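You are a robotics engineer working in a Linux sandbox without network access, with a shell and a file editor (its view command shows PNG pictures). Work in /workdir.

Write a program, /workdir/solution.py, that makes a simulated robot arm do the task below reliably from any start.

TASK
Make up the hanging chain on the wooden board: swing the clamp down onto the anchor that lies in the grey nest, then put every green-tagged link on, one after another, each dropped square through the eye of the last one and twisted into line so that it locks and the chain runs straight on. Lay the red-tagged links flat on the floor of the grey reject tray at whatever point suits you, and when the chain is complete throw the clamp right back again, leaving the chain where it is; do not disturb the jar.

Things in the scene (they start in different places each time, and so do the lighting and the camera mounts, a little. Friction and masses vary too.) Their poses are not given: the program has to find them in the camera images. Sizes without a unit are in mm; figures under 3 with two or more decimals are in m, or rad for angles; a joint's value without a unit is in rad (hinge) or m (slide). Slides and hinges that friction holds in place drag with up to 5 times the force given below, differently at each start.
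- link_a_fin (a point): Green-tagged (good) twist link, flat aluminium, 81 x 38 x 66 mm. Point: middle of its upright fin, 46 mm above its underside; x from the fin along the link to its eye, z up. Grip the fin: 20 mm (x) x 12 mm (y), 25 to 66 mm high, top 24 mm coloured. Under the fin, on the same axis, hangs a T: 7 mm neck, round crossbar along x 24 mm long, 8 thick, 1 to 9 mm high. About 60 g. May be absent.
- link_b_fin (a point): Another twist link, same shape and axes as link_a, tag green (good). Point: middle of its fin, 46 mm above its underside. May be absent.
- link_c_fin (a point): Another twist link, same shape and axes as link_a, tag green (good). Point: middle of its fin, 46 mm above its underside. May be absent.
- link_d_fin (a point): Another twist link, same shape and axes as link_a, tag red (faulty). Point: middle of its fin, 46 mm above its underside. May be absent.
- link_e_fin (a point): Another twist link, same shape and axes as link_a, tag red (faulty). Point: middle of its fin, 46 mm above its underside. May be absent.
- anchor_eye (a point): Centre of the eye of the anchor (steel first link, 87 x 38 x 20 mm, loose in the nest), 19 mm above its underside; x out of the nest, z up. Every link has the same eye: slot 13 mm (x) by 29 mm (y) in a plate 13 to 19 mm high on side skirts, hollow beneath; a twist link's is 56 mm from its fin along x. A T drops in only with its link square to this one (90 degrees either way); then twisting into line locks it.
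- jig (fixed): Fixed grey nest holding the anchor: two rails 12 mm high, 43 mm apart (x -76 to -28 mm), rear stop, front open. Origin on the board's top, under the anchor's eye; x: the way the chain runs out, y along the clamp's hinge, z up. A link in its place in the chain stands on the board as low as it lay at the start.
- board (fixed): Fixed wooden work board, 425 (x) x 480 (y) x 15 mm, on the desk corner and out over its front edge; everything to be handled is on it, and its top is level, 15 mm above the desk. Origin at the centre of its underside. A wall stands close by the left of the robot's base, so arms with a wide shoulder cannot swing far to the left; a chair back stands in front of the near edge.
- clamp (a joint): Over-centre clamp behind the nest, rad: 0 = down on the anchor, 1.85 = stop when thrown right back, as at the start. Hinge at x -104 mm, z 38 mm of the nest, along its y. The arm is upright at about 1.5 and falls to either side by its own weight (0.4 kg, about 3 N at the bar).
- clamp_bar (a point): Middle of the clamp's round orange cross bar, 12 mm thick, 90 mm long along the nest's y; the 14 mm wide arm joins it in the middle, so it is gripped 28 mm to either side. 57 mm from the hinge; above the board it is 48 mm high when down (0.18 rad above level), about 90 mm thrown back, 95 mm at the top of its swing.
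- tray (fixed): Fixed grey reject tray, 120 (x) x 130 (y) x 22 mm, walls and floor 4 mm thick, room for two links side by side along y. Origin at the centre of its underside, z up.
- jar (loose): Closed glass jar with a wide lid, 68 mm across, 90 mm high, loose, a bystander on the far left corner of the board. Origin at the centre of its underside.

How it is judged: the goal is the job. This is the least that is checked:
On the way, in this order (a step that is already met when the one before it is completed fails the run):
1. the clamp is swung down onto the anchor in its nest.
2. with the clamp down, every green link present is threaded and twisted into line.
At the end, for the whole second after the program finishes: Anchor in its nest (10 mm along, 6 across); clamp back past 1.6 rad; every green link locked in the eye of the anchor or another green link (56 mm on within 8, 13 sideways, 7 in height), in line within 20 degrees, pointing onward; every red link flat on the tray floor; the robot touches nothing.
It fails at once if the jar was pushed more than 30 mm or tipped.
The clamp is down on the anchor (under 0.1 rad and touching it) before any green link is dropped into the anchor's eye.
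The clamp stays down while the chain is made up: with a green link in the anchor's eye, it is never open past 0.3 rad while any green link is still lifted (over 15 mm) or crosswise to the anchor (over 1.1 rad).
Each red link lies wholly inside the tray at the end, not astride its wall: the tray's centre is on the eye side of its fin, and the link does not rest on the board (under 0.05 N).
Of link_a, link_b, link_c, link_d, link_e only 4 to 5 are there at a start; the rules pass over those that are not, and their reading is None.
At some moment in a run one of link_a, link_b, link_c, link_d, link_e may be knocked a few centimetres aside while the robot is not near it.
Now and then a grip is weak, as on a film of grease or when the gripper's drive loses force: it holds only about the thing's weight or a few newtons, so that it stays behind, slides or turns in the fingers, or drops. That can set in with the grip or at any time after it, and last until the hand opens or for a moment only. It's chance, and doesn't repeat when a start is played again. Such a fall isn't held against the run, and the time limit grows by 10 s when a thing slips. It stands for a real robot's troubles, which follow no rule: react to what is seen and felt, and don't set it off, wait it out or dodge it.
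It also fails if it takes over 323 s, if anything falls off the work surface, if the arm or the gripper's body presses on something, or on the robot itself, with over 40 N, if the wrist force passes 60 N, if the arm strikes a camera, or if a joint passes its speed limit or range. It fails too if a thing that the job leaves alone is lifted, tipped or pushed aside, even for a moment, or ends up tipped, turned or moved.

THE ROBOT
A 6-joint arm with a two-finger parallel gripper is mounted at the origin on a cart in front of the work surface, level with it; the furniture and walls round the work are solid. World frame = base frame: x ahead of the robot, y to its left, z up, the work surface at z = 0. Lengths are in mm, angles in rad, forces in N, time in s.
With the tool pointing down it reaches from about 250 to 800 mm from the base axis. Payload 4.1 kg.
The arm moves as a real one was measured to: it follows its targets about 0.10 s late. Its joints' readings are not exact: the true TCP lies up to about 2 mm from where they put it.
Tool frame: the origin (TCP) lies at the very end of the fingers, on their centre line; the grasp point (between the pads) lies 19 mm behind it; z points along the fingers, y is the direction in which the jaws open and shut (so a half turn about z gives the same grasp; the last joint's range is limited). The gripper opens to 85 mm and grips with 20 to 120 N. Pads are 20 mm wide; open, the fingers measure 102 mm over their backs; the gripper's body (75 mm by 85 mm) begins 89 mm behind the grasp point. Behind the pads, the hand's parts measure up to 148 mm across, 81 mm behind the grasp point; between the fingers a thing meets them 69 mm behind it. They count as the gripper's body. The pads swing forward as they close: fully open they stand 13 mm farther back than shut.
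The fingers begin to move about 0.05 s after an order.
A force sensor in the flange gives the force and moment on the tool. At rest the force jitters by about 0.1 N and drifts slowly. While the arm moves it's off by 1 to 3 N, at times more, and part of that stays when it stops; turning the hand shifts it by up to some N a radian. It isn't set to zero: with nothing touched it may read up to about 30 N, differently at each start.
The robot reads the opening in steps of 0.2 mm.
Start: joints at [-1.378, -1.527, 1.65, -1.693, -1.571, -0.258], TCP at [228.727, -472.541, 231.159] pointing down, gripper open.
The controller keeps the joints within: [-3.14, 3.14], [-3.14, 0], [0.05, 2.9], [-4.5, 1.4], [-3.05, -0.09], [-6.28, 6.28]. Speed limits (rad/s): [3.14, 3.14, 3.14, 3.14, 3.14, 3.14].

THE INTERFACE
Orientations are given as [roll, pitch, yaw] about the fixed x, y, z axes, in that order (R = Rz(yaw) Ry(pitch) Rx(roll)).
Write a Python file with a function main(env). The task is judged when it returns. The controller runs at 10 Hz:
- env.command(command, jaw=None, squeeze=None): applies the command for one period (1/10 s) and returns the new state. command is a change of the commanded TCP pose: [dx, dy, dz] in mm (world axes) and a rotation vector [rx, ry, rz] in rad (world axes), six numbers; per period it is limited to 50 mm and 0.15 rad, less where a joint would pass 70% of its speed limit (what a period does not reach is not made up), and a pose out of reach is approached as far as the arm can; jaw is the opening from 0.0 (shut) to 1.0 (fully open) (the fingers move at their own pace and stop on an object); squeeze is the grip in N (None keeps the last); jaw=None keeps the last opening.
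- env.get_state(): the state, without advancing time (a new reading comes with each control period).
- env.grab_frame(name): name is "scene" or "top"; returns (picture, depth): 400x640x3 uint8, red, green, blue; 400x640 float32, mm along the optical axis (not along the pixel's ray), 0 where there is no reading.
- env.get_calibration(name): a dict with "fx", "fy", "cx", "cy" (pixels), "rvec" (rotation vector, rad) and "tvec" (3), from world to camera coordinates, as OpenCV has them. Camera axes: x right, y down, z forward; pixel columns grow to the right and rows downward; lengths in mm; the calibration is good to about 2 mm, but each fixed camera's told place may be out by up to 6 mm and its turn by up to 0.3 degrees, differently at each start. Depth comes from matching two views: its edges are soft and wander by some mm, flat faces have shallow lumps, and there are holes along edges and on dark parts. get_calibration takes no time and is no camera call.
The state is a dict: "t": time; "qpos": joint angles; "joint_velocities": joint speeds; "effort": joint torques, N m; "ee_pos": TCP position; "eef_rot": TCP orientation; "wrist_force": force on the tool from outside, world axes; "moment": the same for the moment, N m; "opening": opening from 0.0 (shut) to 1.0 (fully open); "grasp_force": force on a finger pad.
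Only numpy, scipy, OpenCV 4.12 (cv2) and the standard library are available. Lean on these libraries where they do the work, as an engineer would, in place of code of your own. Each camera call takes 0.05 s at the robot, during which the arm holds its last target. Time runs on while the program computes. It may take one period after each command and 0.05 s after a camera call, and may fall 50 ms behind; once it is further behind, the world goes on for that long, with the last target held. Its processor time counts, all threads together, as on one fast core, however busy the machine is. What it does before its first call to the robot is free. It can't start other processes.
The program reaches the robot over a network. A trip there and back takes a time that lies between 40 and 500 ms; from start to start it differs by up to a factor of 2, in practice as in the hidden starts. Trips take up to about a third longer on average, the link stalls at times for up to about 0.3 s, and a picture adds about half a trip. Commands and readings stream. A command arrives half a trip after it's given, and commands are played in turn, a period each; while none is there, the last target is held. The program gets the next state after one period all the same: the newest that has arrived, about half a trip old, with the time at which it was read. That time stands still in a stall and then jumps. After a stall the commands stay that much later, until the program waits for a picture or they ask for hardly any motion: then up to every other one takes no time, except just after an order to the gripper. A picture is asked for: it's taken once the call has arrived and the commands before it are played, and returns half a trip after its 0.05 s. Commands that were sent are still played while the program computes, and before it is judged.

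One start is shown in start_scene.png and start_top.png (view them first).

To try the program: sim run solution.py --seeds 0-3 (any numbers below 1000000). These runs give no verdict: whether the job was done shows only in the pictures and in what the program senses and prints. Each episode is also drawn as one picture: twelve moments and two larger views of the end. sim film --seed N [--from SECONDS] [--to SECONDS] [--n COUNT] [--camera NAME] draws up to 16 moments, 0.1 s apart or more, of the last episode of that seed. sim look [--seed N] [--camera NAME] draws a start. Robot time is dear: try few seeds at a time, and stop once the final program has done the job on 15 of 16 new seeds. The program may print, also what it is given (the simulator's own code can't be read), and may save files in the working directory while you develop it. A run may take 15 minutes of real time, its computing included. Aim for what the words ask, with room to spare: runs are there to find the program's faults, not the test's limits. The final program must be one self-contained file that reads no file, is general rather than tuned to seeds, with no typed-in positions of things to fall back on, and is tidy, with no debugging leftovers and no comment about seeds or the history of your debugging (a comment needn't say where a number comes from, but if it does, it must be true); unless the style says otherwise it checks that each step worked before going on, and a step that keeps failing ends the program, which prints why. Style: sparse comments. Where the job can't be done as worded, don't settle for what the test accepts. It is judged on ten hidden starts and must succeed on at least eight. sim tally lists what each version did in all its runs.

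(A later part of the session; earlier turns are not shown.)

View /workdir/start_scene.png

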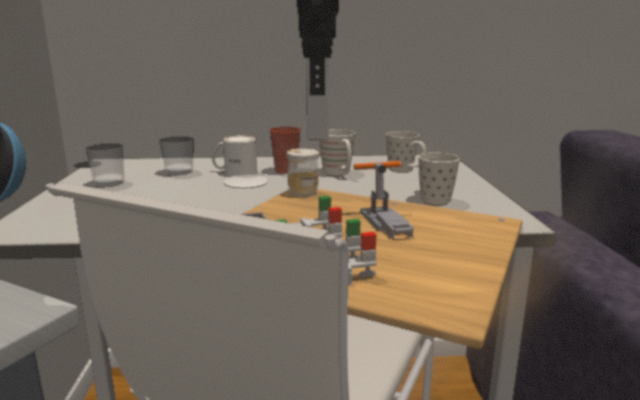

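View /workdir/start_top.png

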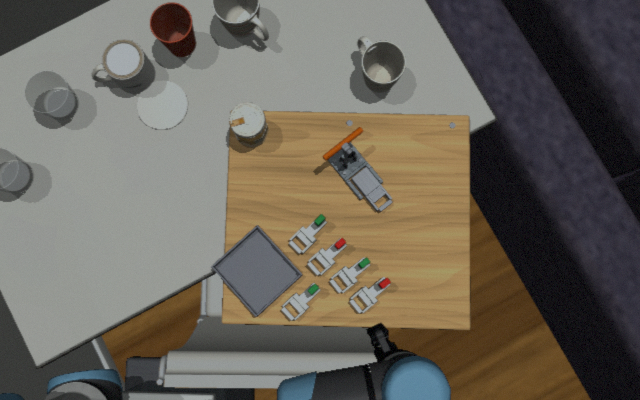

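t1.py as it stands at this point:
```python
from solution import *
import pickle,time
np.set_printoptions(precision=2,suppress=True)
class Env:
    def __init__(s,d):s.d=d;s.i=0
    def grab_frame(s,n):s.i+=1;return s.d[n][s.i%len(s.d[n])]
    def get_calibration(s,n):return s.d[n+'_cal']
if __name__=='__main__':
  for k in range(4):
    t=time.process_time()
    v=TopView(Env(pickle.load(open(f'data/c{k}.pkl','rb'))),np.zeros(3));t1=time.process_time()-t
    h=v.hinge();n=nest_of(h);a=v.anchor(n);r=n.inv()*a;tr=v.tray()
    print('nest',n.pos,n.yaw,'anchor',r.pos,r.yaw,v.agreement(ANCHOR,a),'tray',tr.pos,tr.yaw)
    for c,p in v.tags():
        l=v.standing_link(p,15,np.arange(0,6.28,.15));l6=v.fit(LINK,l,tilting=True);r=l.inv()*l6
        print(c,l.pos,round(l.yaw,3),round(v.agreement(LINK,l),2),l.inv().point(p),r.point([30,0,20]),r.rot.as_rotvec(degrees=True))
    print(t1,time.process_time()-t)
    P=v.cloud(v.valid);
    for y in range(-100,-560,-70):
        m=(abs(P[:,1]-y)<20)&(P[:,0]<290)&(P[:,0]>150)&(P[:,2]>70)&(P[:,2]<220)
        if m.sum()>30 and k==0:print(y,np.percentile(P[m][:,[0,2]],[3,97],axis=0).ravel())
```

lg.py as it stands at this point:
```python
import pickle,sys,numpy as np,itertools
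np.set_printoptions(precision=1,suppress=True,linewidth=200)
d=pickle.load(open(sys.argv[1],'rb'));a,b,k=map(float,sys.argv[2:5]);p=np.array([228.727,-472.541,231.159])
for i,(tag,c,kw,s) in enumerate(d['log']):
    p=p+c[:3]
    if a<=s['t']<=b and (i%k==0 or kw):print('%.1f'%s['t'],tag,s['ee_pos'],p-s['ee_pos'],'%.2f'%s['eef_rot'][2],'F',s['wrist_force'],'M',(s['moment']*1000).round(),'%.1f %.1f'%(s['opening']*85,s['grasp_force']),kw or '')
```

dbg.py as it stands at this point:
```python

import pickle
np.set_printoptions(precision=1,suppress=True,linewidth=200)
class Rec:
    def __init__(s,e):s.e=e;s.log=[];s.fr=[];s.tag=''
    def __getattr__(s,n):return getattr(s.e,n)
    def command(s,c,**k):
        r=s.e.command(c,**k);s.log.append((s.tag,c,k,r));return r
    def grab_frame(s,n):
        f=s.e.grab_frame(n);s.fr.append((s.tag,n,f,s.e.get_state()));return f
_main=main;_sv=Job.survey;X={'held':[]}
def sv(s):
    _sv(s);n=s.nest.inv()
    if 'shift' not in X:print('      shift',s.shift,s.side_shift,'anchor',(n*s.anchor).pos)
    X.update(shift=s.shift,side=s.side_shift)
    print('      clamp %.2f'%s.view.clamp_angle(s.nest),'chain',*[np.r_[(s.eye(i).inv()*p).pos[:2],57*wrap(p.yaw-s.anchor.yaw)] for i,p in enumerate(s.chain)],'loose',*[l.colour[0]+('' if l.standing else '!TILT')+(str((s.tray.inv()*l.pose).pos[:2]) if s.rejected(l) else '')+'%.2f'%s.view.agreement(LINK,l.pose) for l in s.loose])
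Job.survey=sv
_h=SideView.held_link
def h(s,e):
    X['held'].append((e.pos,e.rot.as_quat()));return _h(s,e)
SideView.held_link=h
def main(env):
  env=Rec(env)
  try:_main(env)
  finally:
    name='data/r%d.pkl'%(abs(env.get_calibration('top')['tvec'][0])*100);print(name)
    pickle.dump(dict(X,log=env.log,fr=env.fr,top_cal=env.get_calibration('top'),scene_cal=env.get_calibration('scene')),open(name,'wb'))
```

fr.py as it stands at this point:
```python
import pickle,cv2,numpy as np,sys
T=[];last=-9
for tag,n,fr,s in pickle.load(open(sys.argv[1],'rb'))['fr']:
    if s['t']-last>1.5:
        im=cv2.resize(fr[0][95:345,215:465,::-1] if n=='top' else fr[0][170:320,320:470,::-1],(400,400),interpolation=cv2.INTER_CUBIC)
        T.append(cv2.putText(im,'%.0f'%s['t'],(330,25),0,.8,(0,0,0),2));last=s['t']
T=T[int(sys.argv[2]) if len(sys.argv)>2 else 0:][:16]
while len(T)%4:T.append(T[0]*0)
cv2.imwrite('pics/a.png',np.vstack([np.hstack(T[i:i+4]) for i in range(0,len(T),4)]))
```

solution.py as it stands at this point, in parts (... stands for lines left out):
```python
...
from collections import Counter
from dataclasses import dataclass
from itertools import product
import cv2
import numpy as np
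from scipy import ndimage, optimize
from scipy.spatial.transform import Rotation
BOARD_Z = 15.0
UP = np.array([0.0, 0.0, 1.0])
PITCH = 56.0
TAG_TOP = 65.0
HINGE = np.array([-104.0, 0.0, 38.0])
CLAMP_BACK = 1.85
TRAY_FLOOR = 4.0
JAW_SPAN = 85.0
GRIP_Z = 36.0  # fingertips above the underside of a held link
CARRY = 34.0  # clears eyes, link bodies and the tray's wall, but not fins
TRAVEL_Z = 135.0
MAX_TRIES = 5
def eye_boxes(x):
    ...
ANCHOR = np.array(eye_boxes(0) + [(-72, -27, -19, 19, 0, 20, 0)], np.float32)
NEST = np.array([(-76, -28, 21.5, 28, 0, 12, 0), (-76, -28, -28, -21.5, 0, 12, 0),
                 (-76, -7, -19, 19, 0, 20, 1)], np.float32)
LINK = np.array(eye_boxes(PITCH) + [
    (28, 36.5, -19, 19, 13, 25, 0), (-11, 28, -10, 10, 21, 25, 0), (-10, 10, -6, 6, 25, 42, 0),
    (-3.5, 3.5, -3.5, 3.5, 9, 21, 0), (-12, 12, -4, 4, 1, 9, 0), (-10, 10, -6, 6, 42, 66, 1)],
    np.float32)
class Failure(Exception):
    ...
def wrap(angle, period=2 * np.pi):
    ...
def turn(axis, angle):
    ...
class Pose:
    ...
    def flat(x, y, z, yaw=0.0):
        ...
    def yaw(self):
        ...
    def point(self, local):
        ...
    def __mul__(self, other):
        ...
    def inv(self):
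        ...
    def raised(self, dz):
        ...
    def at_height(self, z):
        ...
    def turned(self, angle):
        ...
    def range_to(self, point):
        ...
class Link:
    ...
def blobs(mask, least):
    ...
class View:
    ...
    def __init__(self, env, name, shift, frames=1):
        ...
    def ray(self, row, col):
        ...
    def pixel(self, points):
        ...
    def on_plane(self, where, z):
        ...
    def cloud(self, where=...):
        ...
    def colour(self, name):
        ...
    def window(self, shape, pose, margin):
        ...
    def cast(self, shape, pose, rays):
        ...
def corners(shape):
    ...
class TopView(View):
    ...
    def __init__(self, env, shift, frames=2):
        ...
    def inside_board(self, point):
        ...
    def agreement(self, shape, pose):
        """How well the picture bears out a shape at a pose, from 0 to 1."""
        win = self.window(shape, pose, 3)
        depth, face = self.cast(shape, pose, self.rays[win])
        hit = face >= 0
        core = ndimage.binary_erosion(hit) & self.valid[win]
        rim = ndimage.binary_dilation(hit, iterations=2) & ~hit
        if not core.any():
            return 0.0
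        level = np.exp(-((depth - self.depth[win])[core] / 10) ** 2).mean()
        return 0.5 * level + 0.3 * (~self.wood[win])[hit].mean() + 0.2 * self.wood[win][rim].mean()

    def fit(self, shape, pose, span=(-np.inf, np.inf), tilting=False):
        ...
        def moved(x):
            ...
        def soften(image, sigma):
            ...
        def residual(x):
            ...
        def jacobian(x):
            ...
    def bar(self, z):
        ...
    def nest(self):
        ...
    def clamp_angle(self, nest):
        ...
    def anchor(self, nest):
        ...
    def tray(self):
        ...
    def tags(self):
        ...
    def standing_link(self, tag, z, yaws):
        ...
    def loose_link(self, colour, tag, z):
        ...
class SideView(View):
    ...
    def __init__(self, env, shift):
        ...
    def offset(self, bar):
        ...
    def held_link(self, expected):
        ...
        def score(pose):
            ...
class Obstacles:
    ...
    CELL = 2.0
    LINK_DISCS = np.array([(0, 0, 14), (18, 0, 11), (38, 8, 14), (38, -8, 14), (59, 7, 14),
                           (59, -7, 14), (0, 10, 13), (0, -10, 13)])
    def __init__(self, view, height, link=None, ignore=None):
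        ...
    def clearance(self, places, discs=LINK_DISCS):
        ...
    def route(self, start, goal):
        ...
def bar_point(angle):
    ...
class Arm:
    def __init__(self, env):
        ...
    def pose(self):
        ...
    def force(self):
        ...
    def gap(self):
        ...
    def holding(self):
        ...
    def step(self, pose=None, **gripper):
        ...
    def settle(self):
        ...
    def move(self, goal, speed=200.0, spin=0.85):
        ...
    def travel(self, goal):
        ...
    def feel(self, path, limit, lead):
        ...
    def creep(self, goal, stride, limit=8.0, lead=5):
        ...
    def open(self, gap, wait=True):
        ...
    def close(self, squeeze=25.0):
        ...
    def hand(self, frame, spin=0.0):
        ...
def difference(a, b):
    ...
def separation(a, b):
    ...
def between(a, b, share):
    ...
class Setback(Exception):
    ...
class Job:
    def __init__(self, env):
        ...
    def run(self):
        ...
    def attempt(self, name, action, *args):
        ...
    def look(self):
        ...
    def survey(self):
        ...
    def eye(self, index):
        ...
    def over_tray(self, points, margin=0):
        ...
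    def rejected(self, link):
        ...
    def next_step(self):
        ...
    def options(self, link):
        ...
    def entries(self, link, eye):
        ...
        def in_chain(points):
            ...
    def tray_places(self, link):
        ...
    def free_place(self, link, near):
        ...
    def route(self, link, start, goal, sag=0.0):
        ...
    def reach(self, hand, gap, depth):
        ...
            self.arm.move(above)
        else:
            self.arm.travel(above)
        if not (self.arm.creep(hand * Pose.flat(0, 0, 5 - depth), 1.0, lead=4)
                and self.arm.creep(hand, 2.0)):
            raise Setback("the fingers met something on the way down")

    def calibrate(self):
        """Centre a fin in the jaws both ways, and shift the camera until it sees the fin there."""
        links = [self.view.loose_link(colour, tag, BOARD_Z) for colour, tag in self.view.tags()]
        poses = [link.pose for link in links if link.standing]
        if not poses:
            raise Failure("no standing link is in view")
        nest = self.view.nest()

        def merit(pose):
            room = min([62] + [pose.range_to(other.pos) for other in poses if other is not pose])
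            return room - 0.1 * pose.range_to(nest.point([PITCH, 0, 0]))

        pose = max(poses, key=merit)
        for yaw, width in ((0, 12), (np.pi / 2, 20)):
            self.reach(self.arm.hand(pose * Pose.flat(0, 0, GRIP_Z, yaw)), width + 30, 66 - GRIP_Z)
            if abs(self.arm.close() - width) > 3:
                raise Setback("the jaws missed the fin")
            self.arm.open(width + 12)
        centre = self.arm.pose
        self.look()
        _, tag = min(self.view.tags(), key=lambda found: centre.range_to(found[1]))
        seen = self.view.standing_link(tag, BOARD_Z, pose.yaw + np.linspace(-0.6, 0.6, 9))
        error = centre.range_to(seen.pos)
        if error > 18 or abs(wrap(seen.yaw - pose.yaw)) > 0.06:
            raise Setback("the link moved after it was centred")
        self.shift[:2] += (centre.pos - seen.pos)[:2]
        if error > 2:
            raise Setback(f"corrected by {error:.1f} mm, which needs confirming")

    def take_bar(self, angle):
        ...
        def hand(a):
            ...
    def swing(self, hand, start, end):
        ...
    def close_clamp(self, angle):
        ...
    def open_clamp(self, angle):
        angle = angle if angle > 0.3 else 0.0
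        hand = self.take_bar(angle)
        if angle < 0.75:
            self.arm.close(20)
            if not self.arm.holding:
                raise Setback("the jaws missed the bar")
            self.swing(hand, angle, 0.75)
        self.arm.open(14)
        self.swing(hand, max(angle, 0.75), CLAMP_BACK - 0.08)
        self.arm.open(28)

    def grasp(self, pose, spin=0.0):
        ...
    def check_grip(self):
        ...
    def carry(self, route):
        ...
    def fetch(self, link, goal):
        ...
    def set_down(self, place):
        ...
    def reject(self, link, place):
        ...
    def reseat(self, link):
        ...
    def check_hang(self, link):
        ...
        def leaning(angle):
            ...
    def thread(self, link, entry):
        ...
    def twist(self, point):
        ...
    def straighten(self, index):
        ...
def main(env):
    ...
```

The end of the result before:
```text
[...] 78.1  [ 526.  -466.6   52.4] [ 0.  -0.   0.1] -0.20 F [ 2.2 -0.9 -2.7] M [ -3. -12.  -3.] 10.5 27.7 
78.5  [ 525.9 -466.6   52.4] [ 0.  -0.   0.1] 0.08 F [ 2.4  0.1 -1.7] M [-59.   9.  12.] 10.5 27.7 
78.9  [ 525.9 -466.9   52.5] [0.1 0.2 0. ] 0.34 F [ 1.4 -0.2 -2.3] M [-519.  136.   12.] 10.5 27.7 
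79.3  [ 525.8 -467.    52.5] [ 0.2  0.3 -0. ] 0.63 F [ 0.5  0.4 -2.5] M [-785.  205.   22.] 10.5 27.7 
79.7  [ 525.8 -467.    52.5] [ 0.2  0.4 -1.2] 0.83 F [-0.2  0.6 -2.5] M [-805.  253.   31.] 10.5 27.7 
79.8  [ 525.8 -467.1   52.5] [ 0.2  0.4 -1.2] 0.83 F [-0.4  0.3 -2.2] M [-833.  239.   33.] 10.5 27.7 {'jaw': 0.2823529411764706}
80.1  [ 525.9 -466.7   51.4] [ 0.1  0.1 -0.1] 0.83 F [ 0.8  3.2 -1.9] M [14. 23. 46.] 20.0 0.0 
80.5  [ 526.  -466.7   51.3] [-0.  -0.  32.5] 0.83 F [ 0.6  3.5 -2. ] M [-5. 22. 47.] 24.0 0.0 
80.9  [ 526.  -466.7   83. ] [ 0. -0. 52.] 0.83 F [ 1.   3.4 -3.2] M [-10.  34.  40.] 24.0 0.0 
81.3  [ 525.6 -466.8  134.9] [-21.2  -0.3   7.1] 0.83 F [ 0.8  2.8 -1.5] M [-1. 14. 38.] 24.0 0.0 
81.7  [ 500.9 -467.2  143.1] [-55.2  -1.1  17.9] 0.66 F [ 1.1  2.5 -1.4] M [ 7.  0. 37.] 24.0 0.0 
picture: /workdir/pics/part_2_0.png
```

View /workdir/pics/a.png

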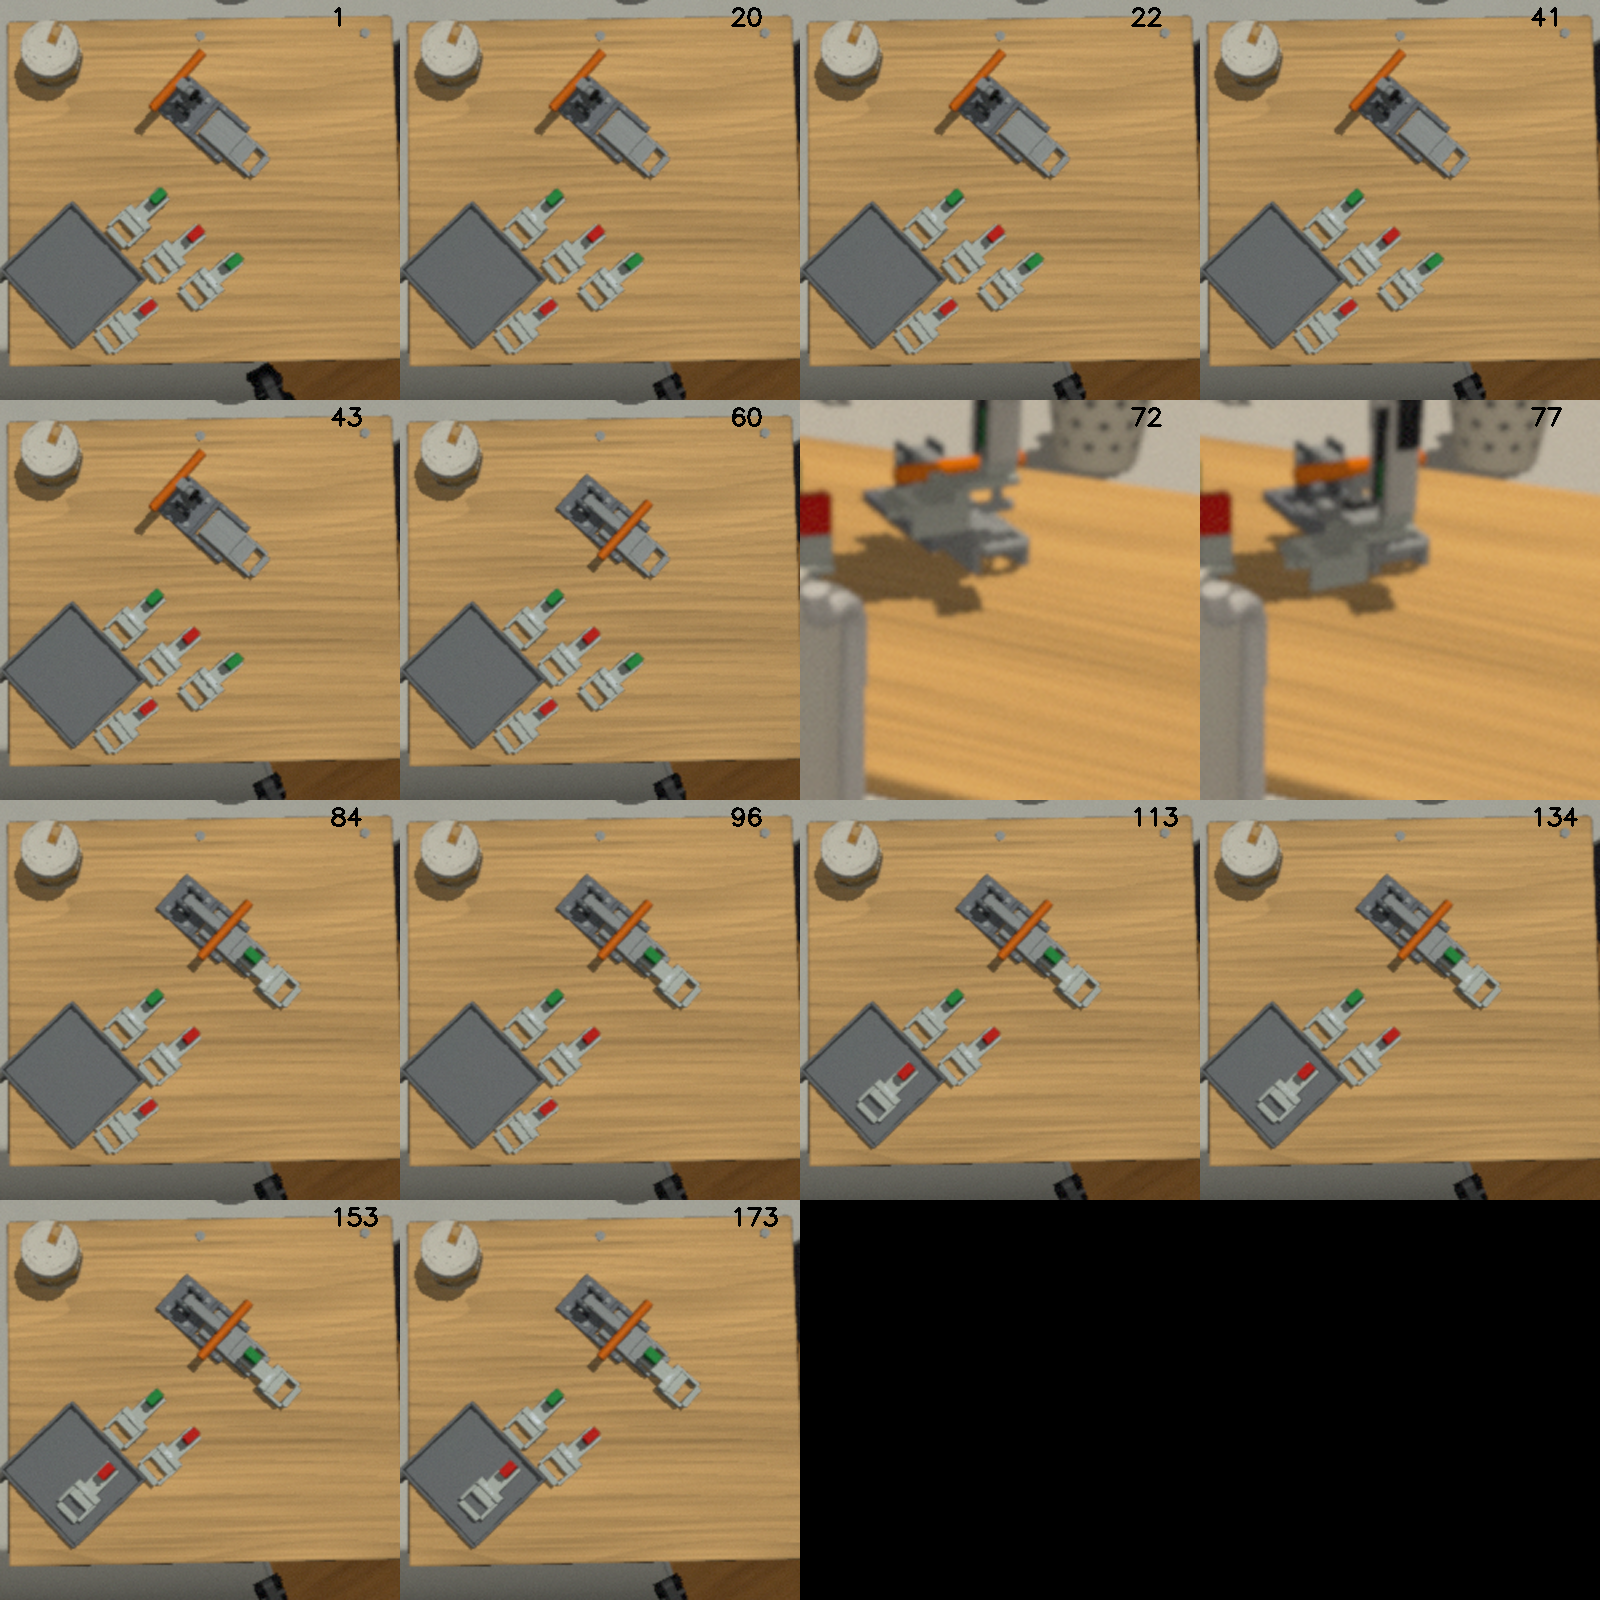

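```bash
cd /workdir; python3 - <<'E'
s=open('solution.py').read()
def R(a,b):
    global s
    assert s.count(a)==1,a
    s=s.replace(a,b)
R('''        return 0.5 * level + 0.3 * (~self.wood[win])[hit].mean() + 0.2 * self.wood[win][rim].mean()
''','''        ground = self.wood[win] | (self.height[win] < 14)
        return 0.5 * level + 0.3 * (~self.wood[win])[hit].mean() + 0.2 * ground[rim].mean()
''')
a=s.index("        poses = [link.pose for link in links if link.standing]");b=s.index("        centre = self.arm.pose\n")
s=s[:a]+'''        standing = [link for link in links if link.standing]
        if not standing:
            raise Failure("no standing link is in view")

        def room(link):
            places = [(*link.pose.point([x, 0, 0])[:2], link.pose.yaw) for x in (-12, 12)]
            return Obstacles(self.view, 10, link).clearance(places).min()

        pose = max(standing, key=room).pose
        for yaw, width in ((0, 12), (np.pi / 2, 20)):
            self.reach(self.arm.hand(pose * Pose.flat(0, 0, GRIP_Z, yaw)), width + 30, 66 - GRIP_Z)
            self.pinch(width)
            pose = Pose(self.arm.target.at_height(BOARD_Z).pos, pose.rot)
'''+s[b:]
R("        centre = self.arm.pose\n","")
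R("centre.range_to(found[1])","pose.range_to(found[1])");R("centre.range_to(seen.pos)","pose.range_to(seen.pos)");R("(centre.pos - seen.pos)","(pose.pos - seen.pos)")
R('''    def calibrate(self):''','''    def pinch(self, width):
        """Centre a fin between the jaws, giving way if its link is pushed against something."""
        for _ in range(4):
            rest = self.arm.force
            if abs(self.arm.close() - width) > 3:
                raise Setback("the jaws missed the fin")
            push = (self.arm.force - rest)[1]
            self.arm.open(width + 12)
            if abs(push) < 2:
                return
            self.arm.move(self.arm.target * Pose.flat(0, np.clip(0.4 * push, -6, 6), 0))
            self.arm.settle()
        raise Setback("the link does not slide to the middle of the jaws")

    def calibrate(self):''')
R('''        angle = angle if angle > 0.3 else 0.0
''','''        if angle < 0.3:
            angle, bar = 0.0, bar_point(0)
            seen = self.nest.inv().point(self.view.bar(BOARD_Z + bar[2])[0])
            self.nest = self.nest * Pose.flat(seen[0] - bar[0], 0, 0)
''')
open('solution.py','w').write(s)
s=open('dbg.py').read()
R("s.fr.append((s.tag,n,f,s.e.get_state()));return f","st=s.e.get_state()\n        if n=='scene' or not s.fr or st['t']-s.fr[-1][3]['t']>1:s.fr.append((s.tag,n,(f[0],f[1].astype('f2')),st))\n        return f")
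open('dbg.py','w').write(s)
E
rm data/r33459.pkl; cat solution.py dbg.py > dev.py; cp pics/part_2_0.png pics/b.png; sim run dev.py --seeds 0,1,3,4
```

View /workdir/pics/b.png

```text
seed 0: ran (217.22 s, 9.82 s of it while the program computed)
  peaks (forces smoothed over 0.04 s; joint_speed as a share of its limit): {'wrist_N': 7.9, 'joint_speed': 0.55}
  printed:
    0 s: calibrating the camera
        corrected by 3.8 mm, which needs confirming
    24 s: calibrating the camera
        the link moved after it was centred
    46 s: calibrating the camera
          shift [-3.8 -0.4  0. ] [-2.1  3.5 -1.1] anchor [4.3 1.  0. ]
          clamp 1.80 chain loose g0.87 g0.84 g0.87 r0.85
    67 s: closing the clamp
          clamp -0.05 chain loose g0.88 g0.86 g0.86 r0.85
    86 s: threading link 1
        the link slipped out of the fingers
          clamp -0.05 chain loose g0.87 g0.86 g0.86 r0.86
    99 s: threading link 1
          clamp -0.05 chain [0.6 0.1 0.2] loose g0.87 g0.84 r0.85
    125 s: threading link 2
          clamp -0.05 chain [0.9 0.  0.1] [0.1 0.  0.1] loose g0.87 r0.85
    150 s: threading link 3
          clamp -0.05 chain [ 0.9  0.  -0. ] [0.2 0.1 0.1] [ 0.3 -0.4  0.2] loose r0.86
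    177 s: rejecting red link 1
          clamp -0.05 chain [ 0.9  0.  -0.2] [0.1 0.2 0. ] [ 0.4 -0.3  0.3] loose r[-29.9  28.1]0.80
    195 s: throwing the clamp back
          clamp 1.77 chain [ 0.8  0.  -0.1] [ 0.2  0.2 -0.1] [ 0.4 -0.1  0. ] loose r[-29.8  28.1]0.81
    done: chain made up, red links in the tray, clamp thrown back
    data/r33459.pkl
seed 1: ran (184.51 s, 8.88 s of it while the program computed)
  peaks (forces smoothed over 0.04 s; joint_speed as a share of its limit): {'wrist_N': 8.02, 'joint_speed': 0.51}
  printed:
    0 s: calibrating the camera
        corrected by 7.9 mm, which needs confirming
    21 s: calibrating the camera
          shift [ 3.3 -7.4  0. ] [-0.3  1.1  0.5] anchor [ 1.  -1.3  0. ]
          clamp 1.73 chain loose g0.85 g0.87 r0.84 r0.87
    41 s: closing the clamp
          clamp -0.09 chain loose g0.86 g0.87 r0.87 r0.86
    58 s: threading link 1
          clamp -0.08 chain [ 0.2 -0.2 -0.1] loose g0.85 r0.86 r0.87
    82 s: rejecting red link 1
          clamp -0.09 chain [ 0.2 -0.2 -0. ] loose g0.85 r[-30.3  29.4]0.82 r0.85
    99 s: threading link 2
        the link slipped in the fingers (turned 0.00 rad, 5 mm low)
          clamp -0.09 chain [ 0.2 -0.2 -0.1] loose g0.89 r[-30.3  29.2]0.83 r0.84
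    122 s: threading link 2
          clamp -0.08 chain [ 0.6 -0.1 -0.5] [-0.4  0.1 -0.2] loose r[-30.4  29.3]0.82 r0.86
    145 s: rejecting red link 2
          clamp -0.08 chain [ 0.6 -0.3 -0.4] [-0.4  0.3 -0.2] loose r[-30.6 -27. ]0.85 r[-30.3  29.2]0.80
    164 s: throwing the clamp back
          clamp 1.75 chain [ 0.6 -0.2 -0.4] [-0.4  0.1 -0.1] loose r[-30.7 -26.8]0.84 r[-30.3  29.2]0.83
    done: chain made up, red links in the tray, clamp thrown back
    data/r34113.pkl
seed 3: ran (158.76 s, 7.64 s of it while the program computed)
  peaks (forces smoothed over 0.04 s; joint_speed as a share of its limit): {'wrist_N': 8.12, 'joint_speed': 0.52}
  printed:
    0 s: calibrating the camera
        corrected by 5.0 mm, which needs confirming
    21 s: calibrating the camera
          shift [-1.2  5.1  0. ] [ 1.3 -2.9 -0.5] anchor [-0.3 -0.6  0. ]
          clamp 1.79 chain loose g0.86 g0.88 r0.86 r0.85
    41 s: closing the clamp
          clamp -0.03 chain loose g0.86 g0.87 r0.86 r0.85
    57 s: threading link 1
          clamp -0.03 chain [-0.  -0.3  0.6] loose g0.86 r0.85 r0.88
    81 s: threading link 2
          clamp -0.03 chain [ 0.4 -0.3  0.5] [-0.2 -0.1  0.6] loose r0.86 r0.85
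    105 s: rejecting red link 1
          clamp -0.03 chain [ 0.3 -0.2  0.2] [-0.1  0.2  0.4] loose r[-30.2  29.2]0.81 r0.86
    121 s: rejecting red link 2
          clamp -0.03 chain [ 0.2 -0.2  0.3] [-0.1  0.   0.6] loose r[-29.9 -26.9]0.82 r[-29.9  29.1]0.82
    139 s: throwing the clamp back
          clamp 1.75 chain [ 0.4 -0.3 -0.1] [-0.2  0.5  0.5] loose r[-29.9 -27. ]0.82 r[-29.9  29.1]0.80
    done: chain made up, red links in the tray, clamp thrown back
    data/r33956.pkl
seed 4: ran (167.19 s, 7.86 s of it while the program computed)
  peaks (forces smoothed over 0.04 s; joint_speed as a share of its limit): {'wrist_N': 17.73, 'joint_speed': 0.5}
  printed:
    0 s: calibrating the camera
        corrected by 5.2 mm, which needs confirming
    20 s: calibrating the camera
          shift [ 5.1 -2.3  0. ] [ 1.  -3.  -0.8] anchor [ 2.8 -0.7  0. ]
          clamp 1.76 chain loose g0.82 g0.86 g0.86 r0.87
    39 s: closing the clamp
          clamp -0.06 chain loose g0.84 g0.85 g0.86 r0.87
    56 s: threading link 1
          clamp -0.05 chain [ 0.8 -0.7 -0. ] loose g0.85 g0.88 r0.86
    80 s: threading link 2
          clamp -0.05 chain [ 1.2 -0.8 -0.4] [ 0.7 -0.1 -0.1] loose g0.87 r0.86
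    104 s: threading link 3
          clamp -0.06 chain [ 1.3 -0.7 -0.2] [ 1.  -0.5 -0.2] [ 0.3 -0.9 -0.1] loose r0.88
    128 s: rejecting red link 1
          clamp -0.05 chain [ 1.3 -0.7 -0.1] [ 1.  -0.7 -0.2] [ 0.3 -0.9 -0. ] loose r[-41.2  28.6]0.82
    148 s: throwing the clamp back
          clamp 1.74 chain [ 1.3 -0.7 -0.1] [ 1.  -0.7 -0.2] [ 0.3 -0.9 -0. ] loose r[-41.2  28.6]0.79
    done: chain made up, red links in the tray, clamp thrown back
    data/r33798.pkl
seed 0 drawn, picture: /workdir/pics/film_17_0.png
seed 1 drawn, picture: /workdir/pics/film_17_1.png
seed 3 drawn, picture: /workdir/pics/film_17_3.png
seed 4 drawn, picture: /workdir/pics/film_17_4.png
4 run
```

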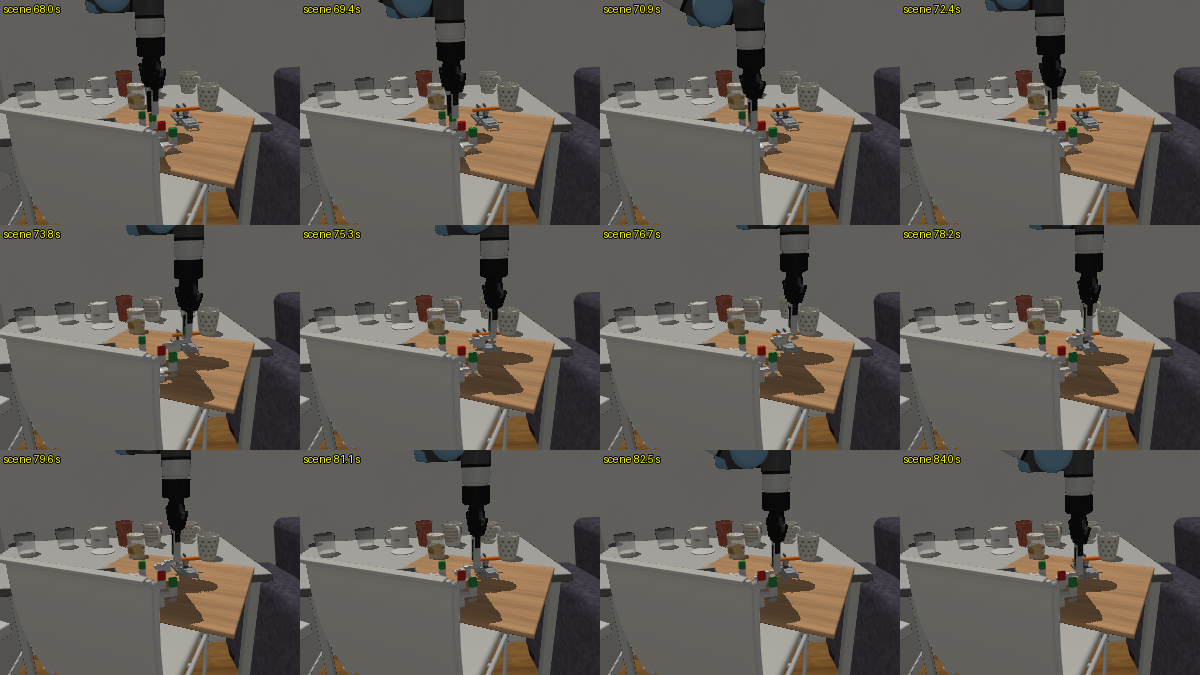

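```bash
cd /workdir; cat > hv.py <<'E'
from t1 import *
import sys
T=[]
for f in sys.argv[1:]:
    d=pickle.load(open(f'data/r{f}.pkl','rb'))
    for (p,q),(_,_,fr,st) in zip(d['held'],[x for x in d['fr'] if x[1]=='scene'][1:]):
        v=SideView(Env(dict(scene=[(fr[0],fr[1].astype('f4'))],scene_cal=d['scene_cal'])),d['side']);e=Pose(p,Rotation.from_quat(q))
        loc={}
        def tr(fr,ev,a):
            if ev=='return' and fr.f_code.co_name=='held_link':loc.update(fr.f_locals)
        sys.setprofile(tr);r=v.held_link(e);sys.setprofile(None)
        c=v.pixel(e.point([30,0,20])).astype(int)-35
        im=cv2.resize(fr[0][c[0]:c[0]+70,c[1]:c[1]+70,::-1],None,fx=4,fy=4,interpolation=cv2.INTER_CUBIC)
        g=(np.indices((280,280))+.5)/4-.5
        for ps,col in((r,(0,0,255)),(e,(255,0,0))):
            m=v.cast(LINK,ps,v.ray(g[0]+c[0],g[1]+c[1]))[1]>=0
            cv2.drawContours(im,cv2.findContours(m.astype('u1'),0,2)[0],-1,col)
        cv2.putText(im,'%s %.0f %.2f %.2f'%(f,st['t'],loc['nominal'],max(loc.get('scores',[0]))),(2,270),0,.6,(255,255,255),2);T.append(im)
while len(T)%6:T.append(T[0]*0)
cv2.imwrite('pics/a.png',np.vstack([np.hstack(T[i:i+6]) for i in range(0,len(T),6)]))
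E
python3 hv.py 33459 34113 33956 33798; python3 lg.py data/r33798.pkl 136 146 3;  python3 lg.py data/r33798.pkl 155 164 3
```

View /workdir/pics/a.png

View /workdir/pics/film_17_4.png

```text
136.1  [ 366.8 -482.7   85. ] [ 0. -0.  0.] -0.72 F [-5.  -2.  -2.5] M [-68. 115.  23.] 10.5 27.9 
136.4  [ 366.9 -481.9   85. ] [1.3 7.7 0.1] -0.72 F [-5.1 -2.4 -2.5] M [-116.  121.   24.] 10.5 27.9 
136.7  [ 368.9 -469.6   84.9] [ 3.2 19.5  0.1] -0.72 F [-5.6 -1.7 -2.6] M [-104.  127.   23.] 10.1 32.6 
137.0  [ 373.2 -443.4   85. ] [ 4.7 28.7  0.1] -0.74 F [-4.8 -3.  -2.8] M [-100.  118.   23.] 10.1 32.6 
137.2  [ 378.9 -408.9   85. ] [ 5.5 34.3  0. ] -0.76 F [-5.1 -2.4 -3. ] M [-85. 131.  38.] 10.1 32.6 
137.5  [ 383.4 -381.    85. ] [ 7.1 44.1  0. ] -0.77 F [-4.6 -1.4 -2.8] M [-66. 132.  30.] 10.1 32.6 
137.8  [ 390.7 -335.9   85. ] [ 4.4 27.4 -0. ] -0.79 F [-5.2 -2.4 -2.5] M [-69. 125.  40.] 10.1 32.6 
138.2  [ 395.3 -307.4   85. ] [ 2.1 13.   0. ] -0.81 F [-4.9 -1.5 -2.1] M [-72. 136.  39.] 10.1 32.6 
138.5  [ 397.5 -294.2   85. ] [0.1 0.8 0. ] -0.81 F [-5.3 -1.4 -2.6] M [-46. 128.  33.] 10.1 32.6 
138.8  [ 397.6 -293.4   85. ] [0.2 2.3 0. ] -0.81 F [-5.  -1.7 -3. ] M [-63. 128.  33.] 10.1 32.6 
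139.1  [ 398.  -289.2   85. ] [0.5 5.1 0. ] -0.81 F [-5.  -2.2 -2.5] M [-90. 134.  39.] 10.1 32.6 
139.3  [ 398.4 -284.1   85. ] [0. 0. 0.] -0.81 F [-5.6 -1.1 -2.6] M [-42. 137.  25.] 10.1 32.6 
139.7  [ 398.4 -284.    85. ] [ 0.  -0.  -1.2] -0.81 F [-5.6 -1.  -2.1] M [-60. 140.  33.] 10.1 32.6 
140.0  [ 398.4 -284.1   83.6] [-0.  -0.  -3.7] -0.81 F [-5.7 -0.8 -2.2] M [-40. 133.  22.] 10.1 32.6 
140.3  [ 398.4 -284.1   79.7] [ 0.  -0.  -3.7] -0.81 F [-4.9 -1.4 -2.1] M [-52. 129.  25.] 10.1 32.6 
140.6  [ 398.4 -284.1   76. ] [ 0.  -0.  -3.8] -0.81 F [-4.7 -1.5 -2.3] M [-54. 105.  23.] 10.1 32.6 
140.9  [ 398.4 -284.1   72. ] [ 0.  -0.  -3.7] -0.81 F [-5.1 -1.7 -2.2] M [-66. 133.  27.] 10.1 32.6 
141.2  [ 398.4 -284.1   68.2] [ 0.  -0.  -3.7] -0.81 F [-4.4 -1.9 -1.6] M [-57. 127.  27.] 10.1 32.6 
141.5  [ 399.1 -285.    65.3] [-0.7  0.9 -0.8] -0.81 F [-1.8 -4.9 11.3] M [-800. -609.   33.] 10.1 34.0 
141.8  [ 398.8 -284.5   65.4] [-0.3  0.4  1.7] -0.81 F [-4.8 -1.1 -2.3] M [-25. 156.  24.] 10.1 32.7 
142.0  [ 398.4 -284.1   67. ] [ 0. -0.  0.] -0.81 F [-5.3 -1.8 -2.5] M [-54. 131.  32.] 10.1 32.7 
142.4  [ 398.5 -284.2   66.9] [ 0.9 -1.  -1.2] -0.81 F [-5.  -1.4 -2.6] M [-48. 141.  28.] 10.1 32.7 
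142.7  [ 399.5 -285.2   65.6] [ 1.  -1.1 -1.3] -0.81 F [-5.3 -1.1 -2.3] M [-50. 137.  23.] 10.1 32.7 
143.0  [ 400.4 -286.2   64.3] [ 1.1 -1.2 -1.4] -0.81 F [-7.1  0.4  2.1] M [701. 871.  38.] 10.1 33.0 
143.3  [ 401.5 -287.3   62.9] [ 1.  -1.1 -1.3] -0.81 F [-7.4  0.4  2.2] M [678. 816.  28.] 10.1 33.1 
143.6  [ 402.5 -288.4   61.6] [ 1.1 -1.1 -1.4] -0.81 F [-6.5  0.2  2.3] M [615. 733.  17.] 10.1 33.1 
143.9  [ 403.6 -289.5   60.2] [ 1.1 -1.1 -1.4] -0.81 F [-6.6  0.6  2. ] M [622. 729.  21.] 10.1 33.1 
144.2  [ 404.6 -290.6   58.8] [ 1.  -1.1 -1.4] -0.81 F [-7.   0.7  2.2] M [631. 788.  33.] 10.1 33.1 
144.5  [ 405.6 -291.7   57.5] [ 1.1 -1.1 -1.4] -0.81 F [-7.4  0.4  3.5] M [790. 961.  45.] 10.1 33.3 
144.8  [ 406.7 -292.8   56.5] [-0.   0.  -0.4] -0.81 F [-6.8  0.1  6.6] M [741. 825.  37.] 10.1 33.7 
144.9  [ 406.8 -292.9   56.4] [-0.1  0.1 -0.4] -0.81 F [-6.6  0.4  6.6] M [736. 806.  39.] 10.1 33.7 {'jaw': 0.2823529411764706}
145.1  [ 406.7 -292.9   56.2] [-0.1  0.  -0.2] -0.81 F [-5.2 -1.5 -1.4] M [-56. 141.  28.] 16.0 0.0 
145.3  [ 406.7 -292.8   56. ] [-0.  -0.  19.7] -0.81 F [-5.1 -1.6 -1.7] M [-48. 147.  31.] 24.0 0.0 
145.7  [ 406.5 -292.6   68.3] [ 0.2 -0.2 61.4] -0.81 F [-5.2 -1.3 -2.5] M [-50. 149.  27.] 24.0 0.0 
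146.0  [ 406.9 -293.   122.5] [-9.  -8.7 17.3] -0.81 F [-4.6 -1.6 -0.8] M [-41. 145.  29.] 24.0 0.0 
155.1  [ 555.6 -426.1   41.3] [ 0.1 -0.  -0. ] -0.92 F [-5.7 -0.9 -1.8] M [-31. 167.  27.] 27.9 0.0 {'jaw': 0.0, 'squeeze': 20}
155.3  [ 556.1 -425.8   41.3] [-0.4 -0.3 -0.1] -0.92 F [-2.9  1.2 -1.2] M [ 565. -680.   77.] 10.3 22.0 
155.7  [ 556.1 -425.8   41.3] [-0.4 -0.3 -0.1] -0.92 F [-2.8  1.2 -1. ] M [ 546. -653.   76.] 10.3 22.0 
156.0  [ 556.1 -425.8   41.4] [0.4 0.2 4.8] -0.92 F [-2.4  0.1 -3.4] M [ 276. -860.   65.] 10.3 21.9 
156.2  [ 556.8 -425.1   46.7] [1.3 0.8 6.6] -0.92 F [  0.1  -2.7 -10.3] M [ -606. -1233.   107.] 10.3 21.1 
156.6  [ 558.6 -423.8   53.8] [1.8 1.2 6.4] -0.92 F [ -1.2  -3.3 -10.2] M [ -746. -1008.   101.] 10.3 20.8 
156.8  [ 560.7 -422.1   60.2] [2.5 1.7 6.5] -0.92 F [ -2.2  -3.4 -11.2] M [-810. -866.  102.] 10.3 20.5 
157.1  [ 563.6 -419.9   66.8] [3. 2. 6.] -0.92 F [ -2.1  -3.4 -11. ] M [-833. -715.   96.] 10.3 20.2 
157.4  [ 567.1 -417.3   72.8] [3.4 2.3 5.4] -0.92 F [ -3.   -4.3 -10.6] M [-938. -473.  100.] 10.3 19.9 
157.8  [ 570.9 -414.4   78.2] [2.3 1.5 3.4] -0.92 F [ -3.7  -3.9 -10.8] M [-862. -407.   96.] 10.3 19.7 
158.1  [ 572.9 -412.8   80.7] [ 0.3 -0.1  0.9] -0.92 F [ -3.3  -4.2 -11.3] M [-1042.  -339.    96.] 10.3 19.5 {'jaw': 0.16470588235294117}
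158.3  [ 573.1 -412.9   81.5] [0.1 0.  0.1] -0.92 F [-6.3 -1.5 -2.4] M [-166.  327.   34.] 14.1 0.4 
158.7  [ 573.1 -412.9   81.5] [3.  2.2 3.1] -0.92 F [-6.4 -1.9 -2.4] M [-208.  355.   32.] 14.1 0.4 
158.9  [ 576.  -410.7   84.7] [4.8 3.6 4. ] -0.92 F [-9.1 -2.4 -2.9] M [-464. 1122.   35.] 14.1 1.8 
159.2  [ 580.7 -407.1   88.9] [5.1 3.7 3. ] -0.92 F [-10.5  -1.8  -0.5] M [-308. 1617.   28.] 14.1 2.2 
159.6  [ 586.2 -403.1   92.6] [4.7 3.6 1.9] -0.92 F [-10.5  -2.3   0.7] M [-357. 1557.   22.] 14.1 2.2 
159.8  [ 591.6 -399.2   95. ] [4.7 3.7 1.2] -0.92 F [-8.4 -2.8  0.5] M [-484. 1062.   33.] 14.1 1.6 
160.2  [ 597.1 -395.    96.7] [4.5 3.6 0.5] -0.92 F [-8.1 -2.4  0.1] M [-457.  787.   37.] 14.1 1.2 
160.5  [ 602.5 -390.9   97.5] [ 4.4  3.5 -0.1] -0.92 F [-6.9 -2.4  0.1] M [-380.  594.   41.] 14.1 0.9 
160.8  [ 607.9 -386.8   97.5] [ 4.3  3.4 -0.6] -0.92 F [-6.3 -1.7 -1. ] M [-282.  472.   35.] 14.1 0.7 
161.0  [ 612.7 -383.1   96.8] [ 4.5  3.5 -1.3] -0.92 F [-6.4 -1.9 -1. ] M [-237.  388.   38.] 14.1 0.5 
161.3  [ 617.  -379.7   95.5] [ 0.2  0.2 -0.1] -0.92 F [-6.1 -1.6 -1.4] M [-153.  240.   41.] 14.1 0.2 
161.4  [ 617.2 -379.7   95.5] [ 0.   0.1 -0. ] -0.92 F [-6.3 -1.7 -1.4] M [-134.  244.   36.] 14.1 0.2 {'jaw': 0.32941176470588235}
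161.7  [ 617.2 -379.6   95.5] [-0.  0. -0.] -0.92 F [-5.9 -1.4 -1.6] M [-47. 161.  30.] 25.0 0.0 
161.9  [ 617.2 -379.6   95.5] [ 0.   0.  13.7] -0.92 F [-5.6 -1.2 -1.3] M [-46. 166.  32.] 27.9 0.0 
162.2  [ 617.2 -379.6  114.5] [ 0.   0.  20.5] -0.92 F [-4.9 -1.  -2.2] M [-39. 140.  36.] 27.9 0.0 
162.6  [ 616.2 -379.9  135.2] [-18.2  -4.3   4.6] -0.92 F [-4.6 -0.8 -1. ] M [-26. 102.  31.] 27.9 0.0 
162.8  [ 591.3 -385.8  141.4] [-47.3 -11.3  11.7] -0.94 F [-4.9 -1.1 -1.9] M [-38.  94.  33.] 27.9 0.0 
163.1  [ 539.2 -398.4  154.4] [-73.  -17.3  18. ] -0.96 F [-5.3 -1.2 -2.1] M [-20. 117.  30.] 27.9 0.0 
163.4  [ 453.5 -419.1  175.7] [-73.7 -17.3  18.1] -1.01 F [-7.2 -0.5 -1.4] M [-27. 148.  25.] 27.9 0.0 
163.7  [ 377.  -437.5  194.6] [-75.1 -17.6  18.5] -1.04 F [-5.3 -1.1 -1.9] M [-26. 164.  31.] 27.9 0.0
```

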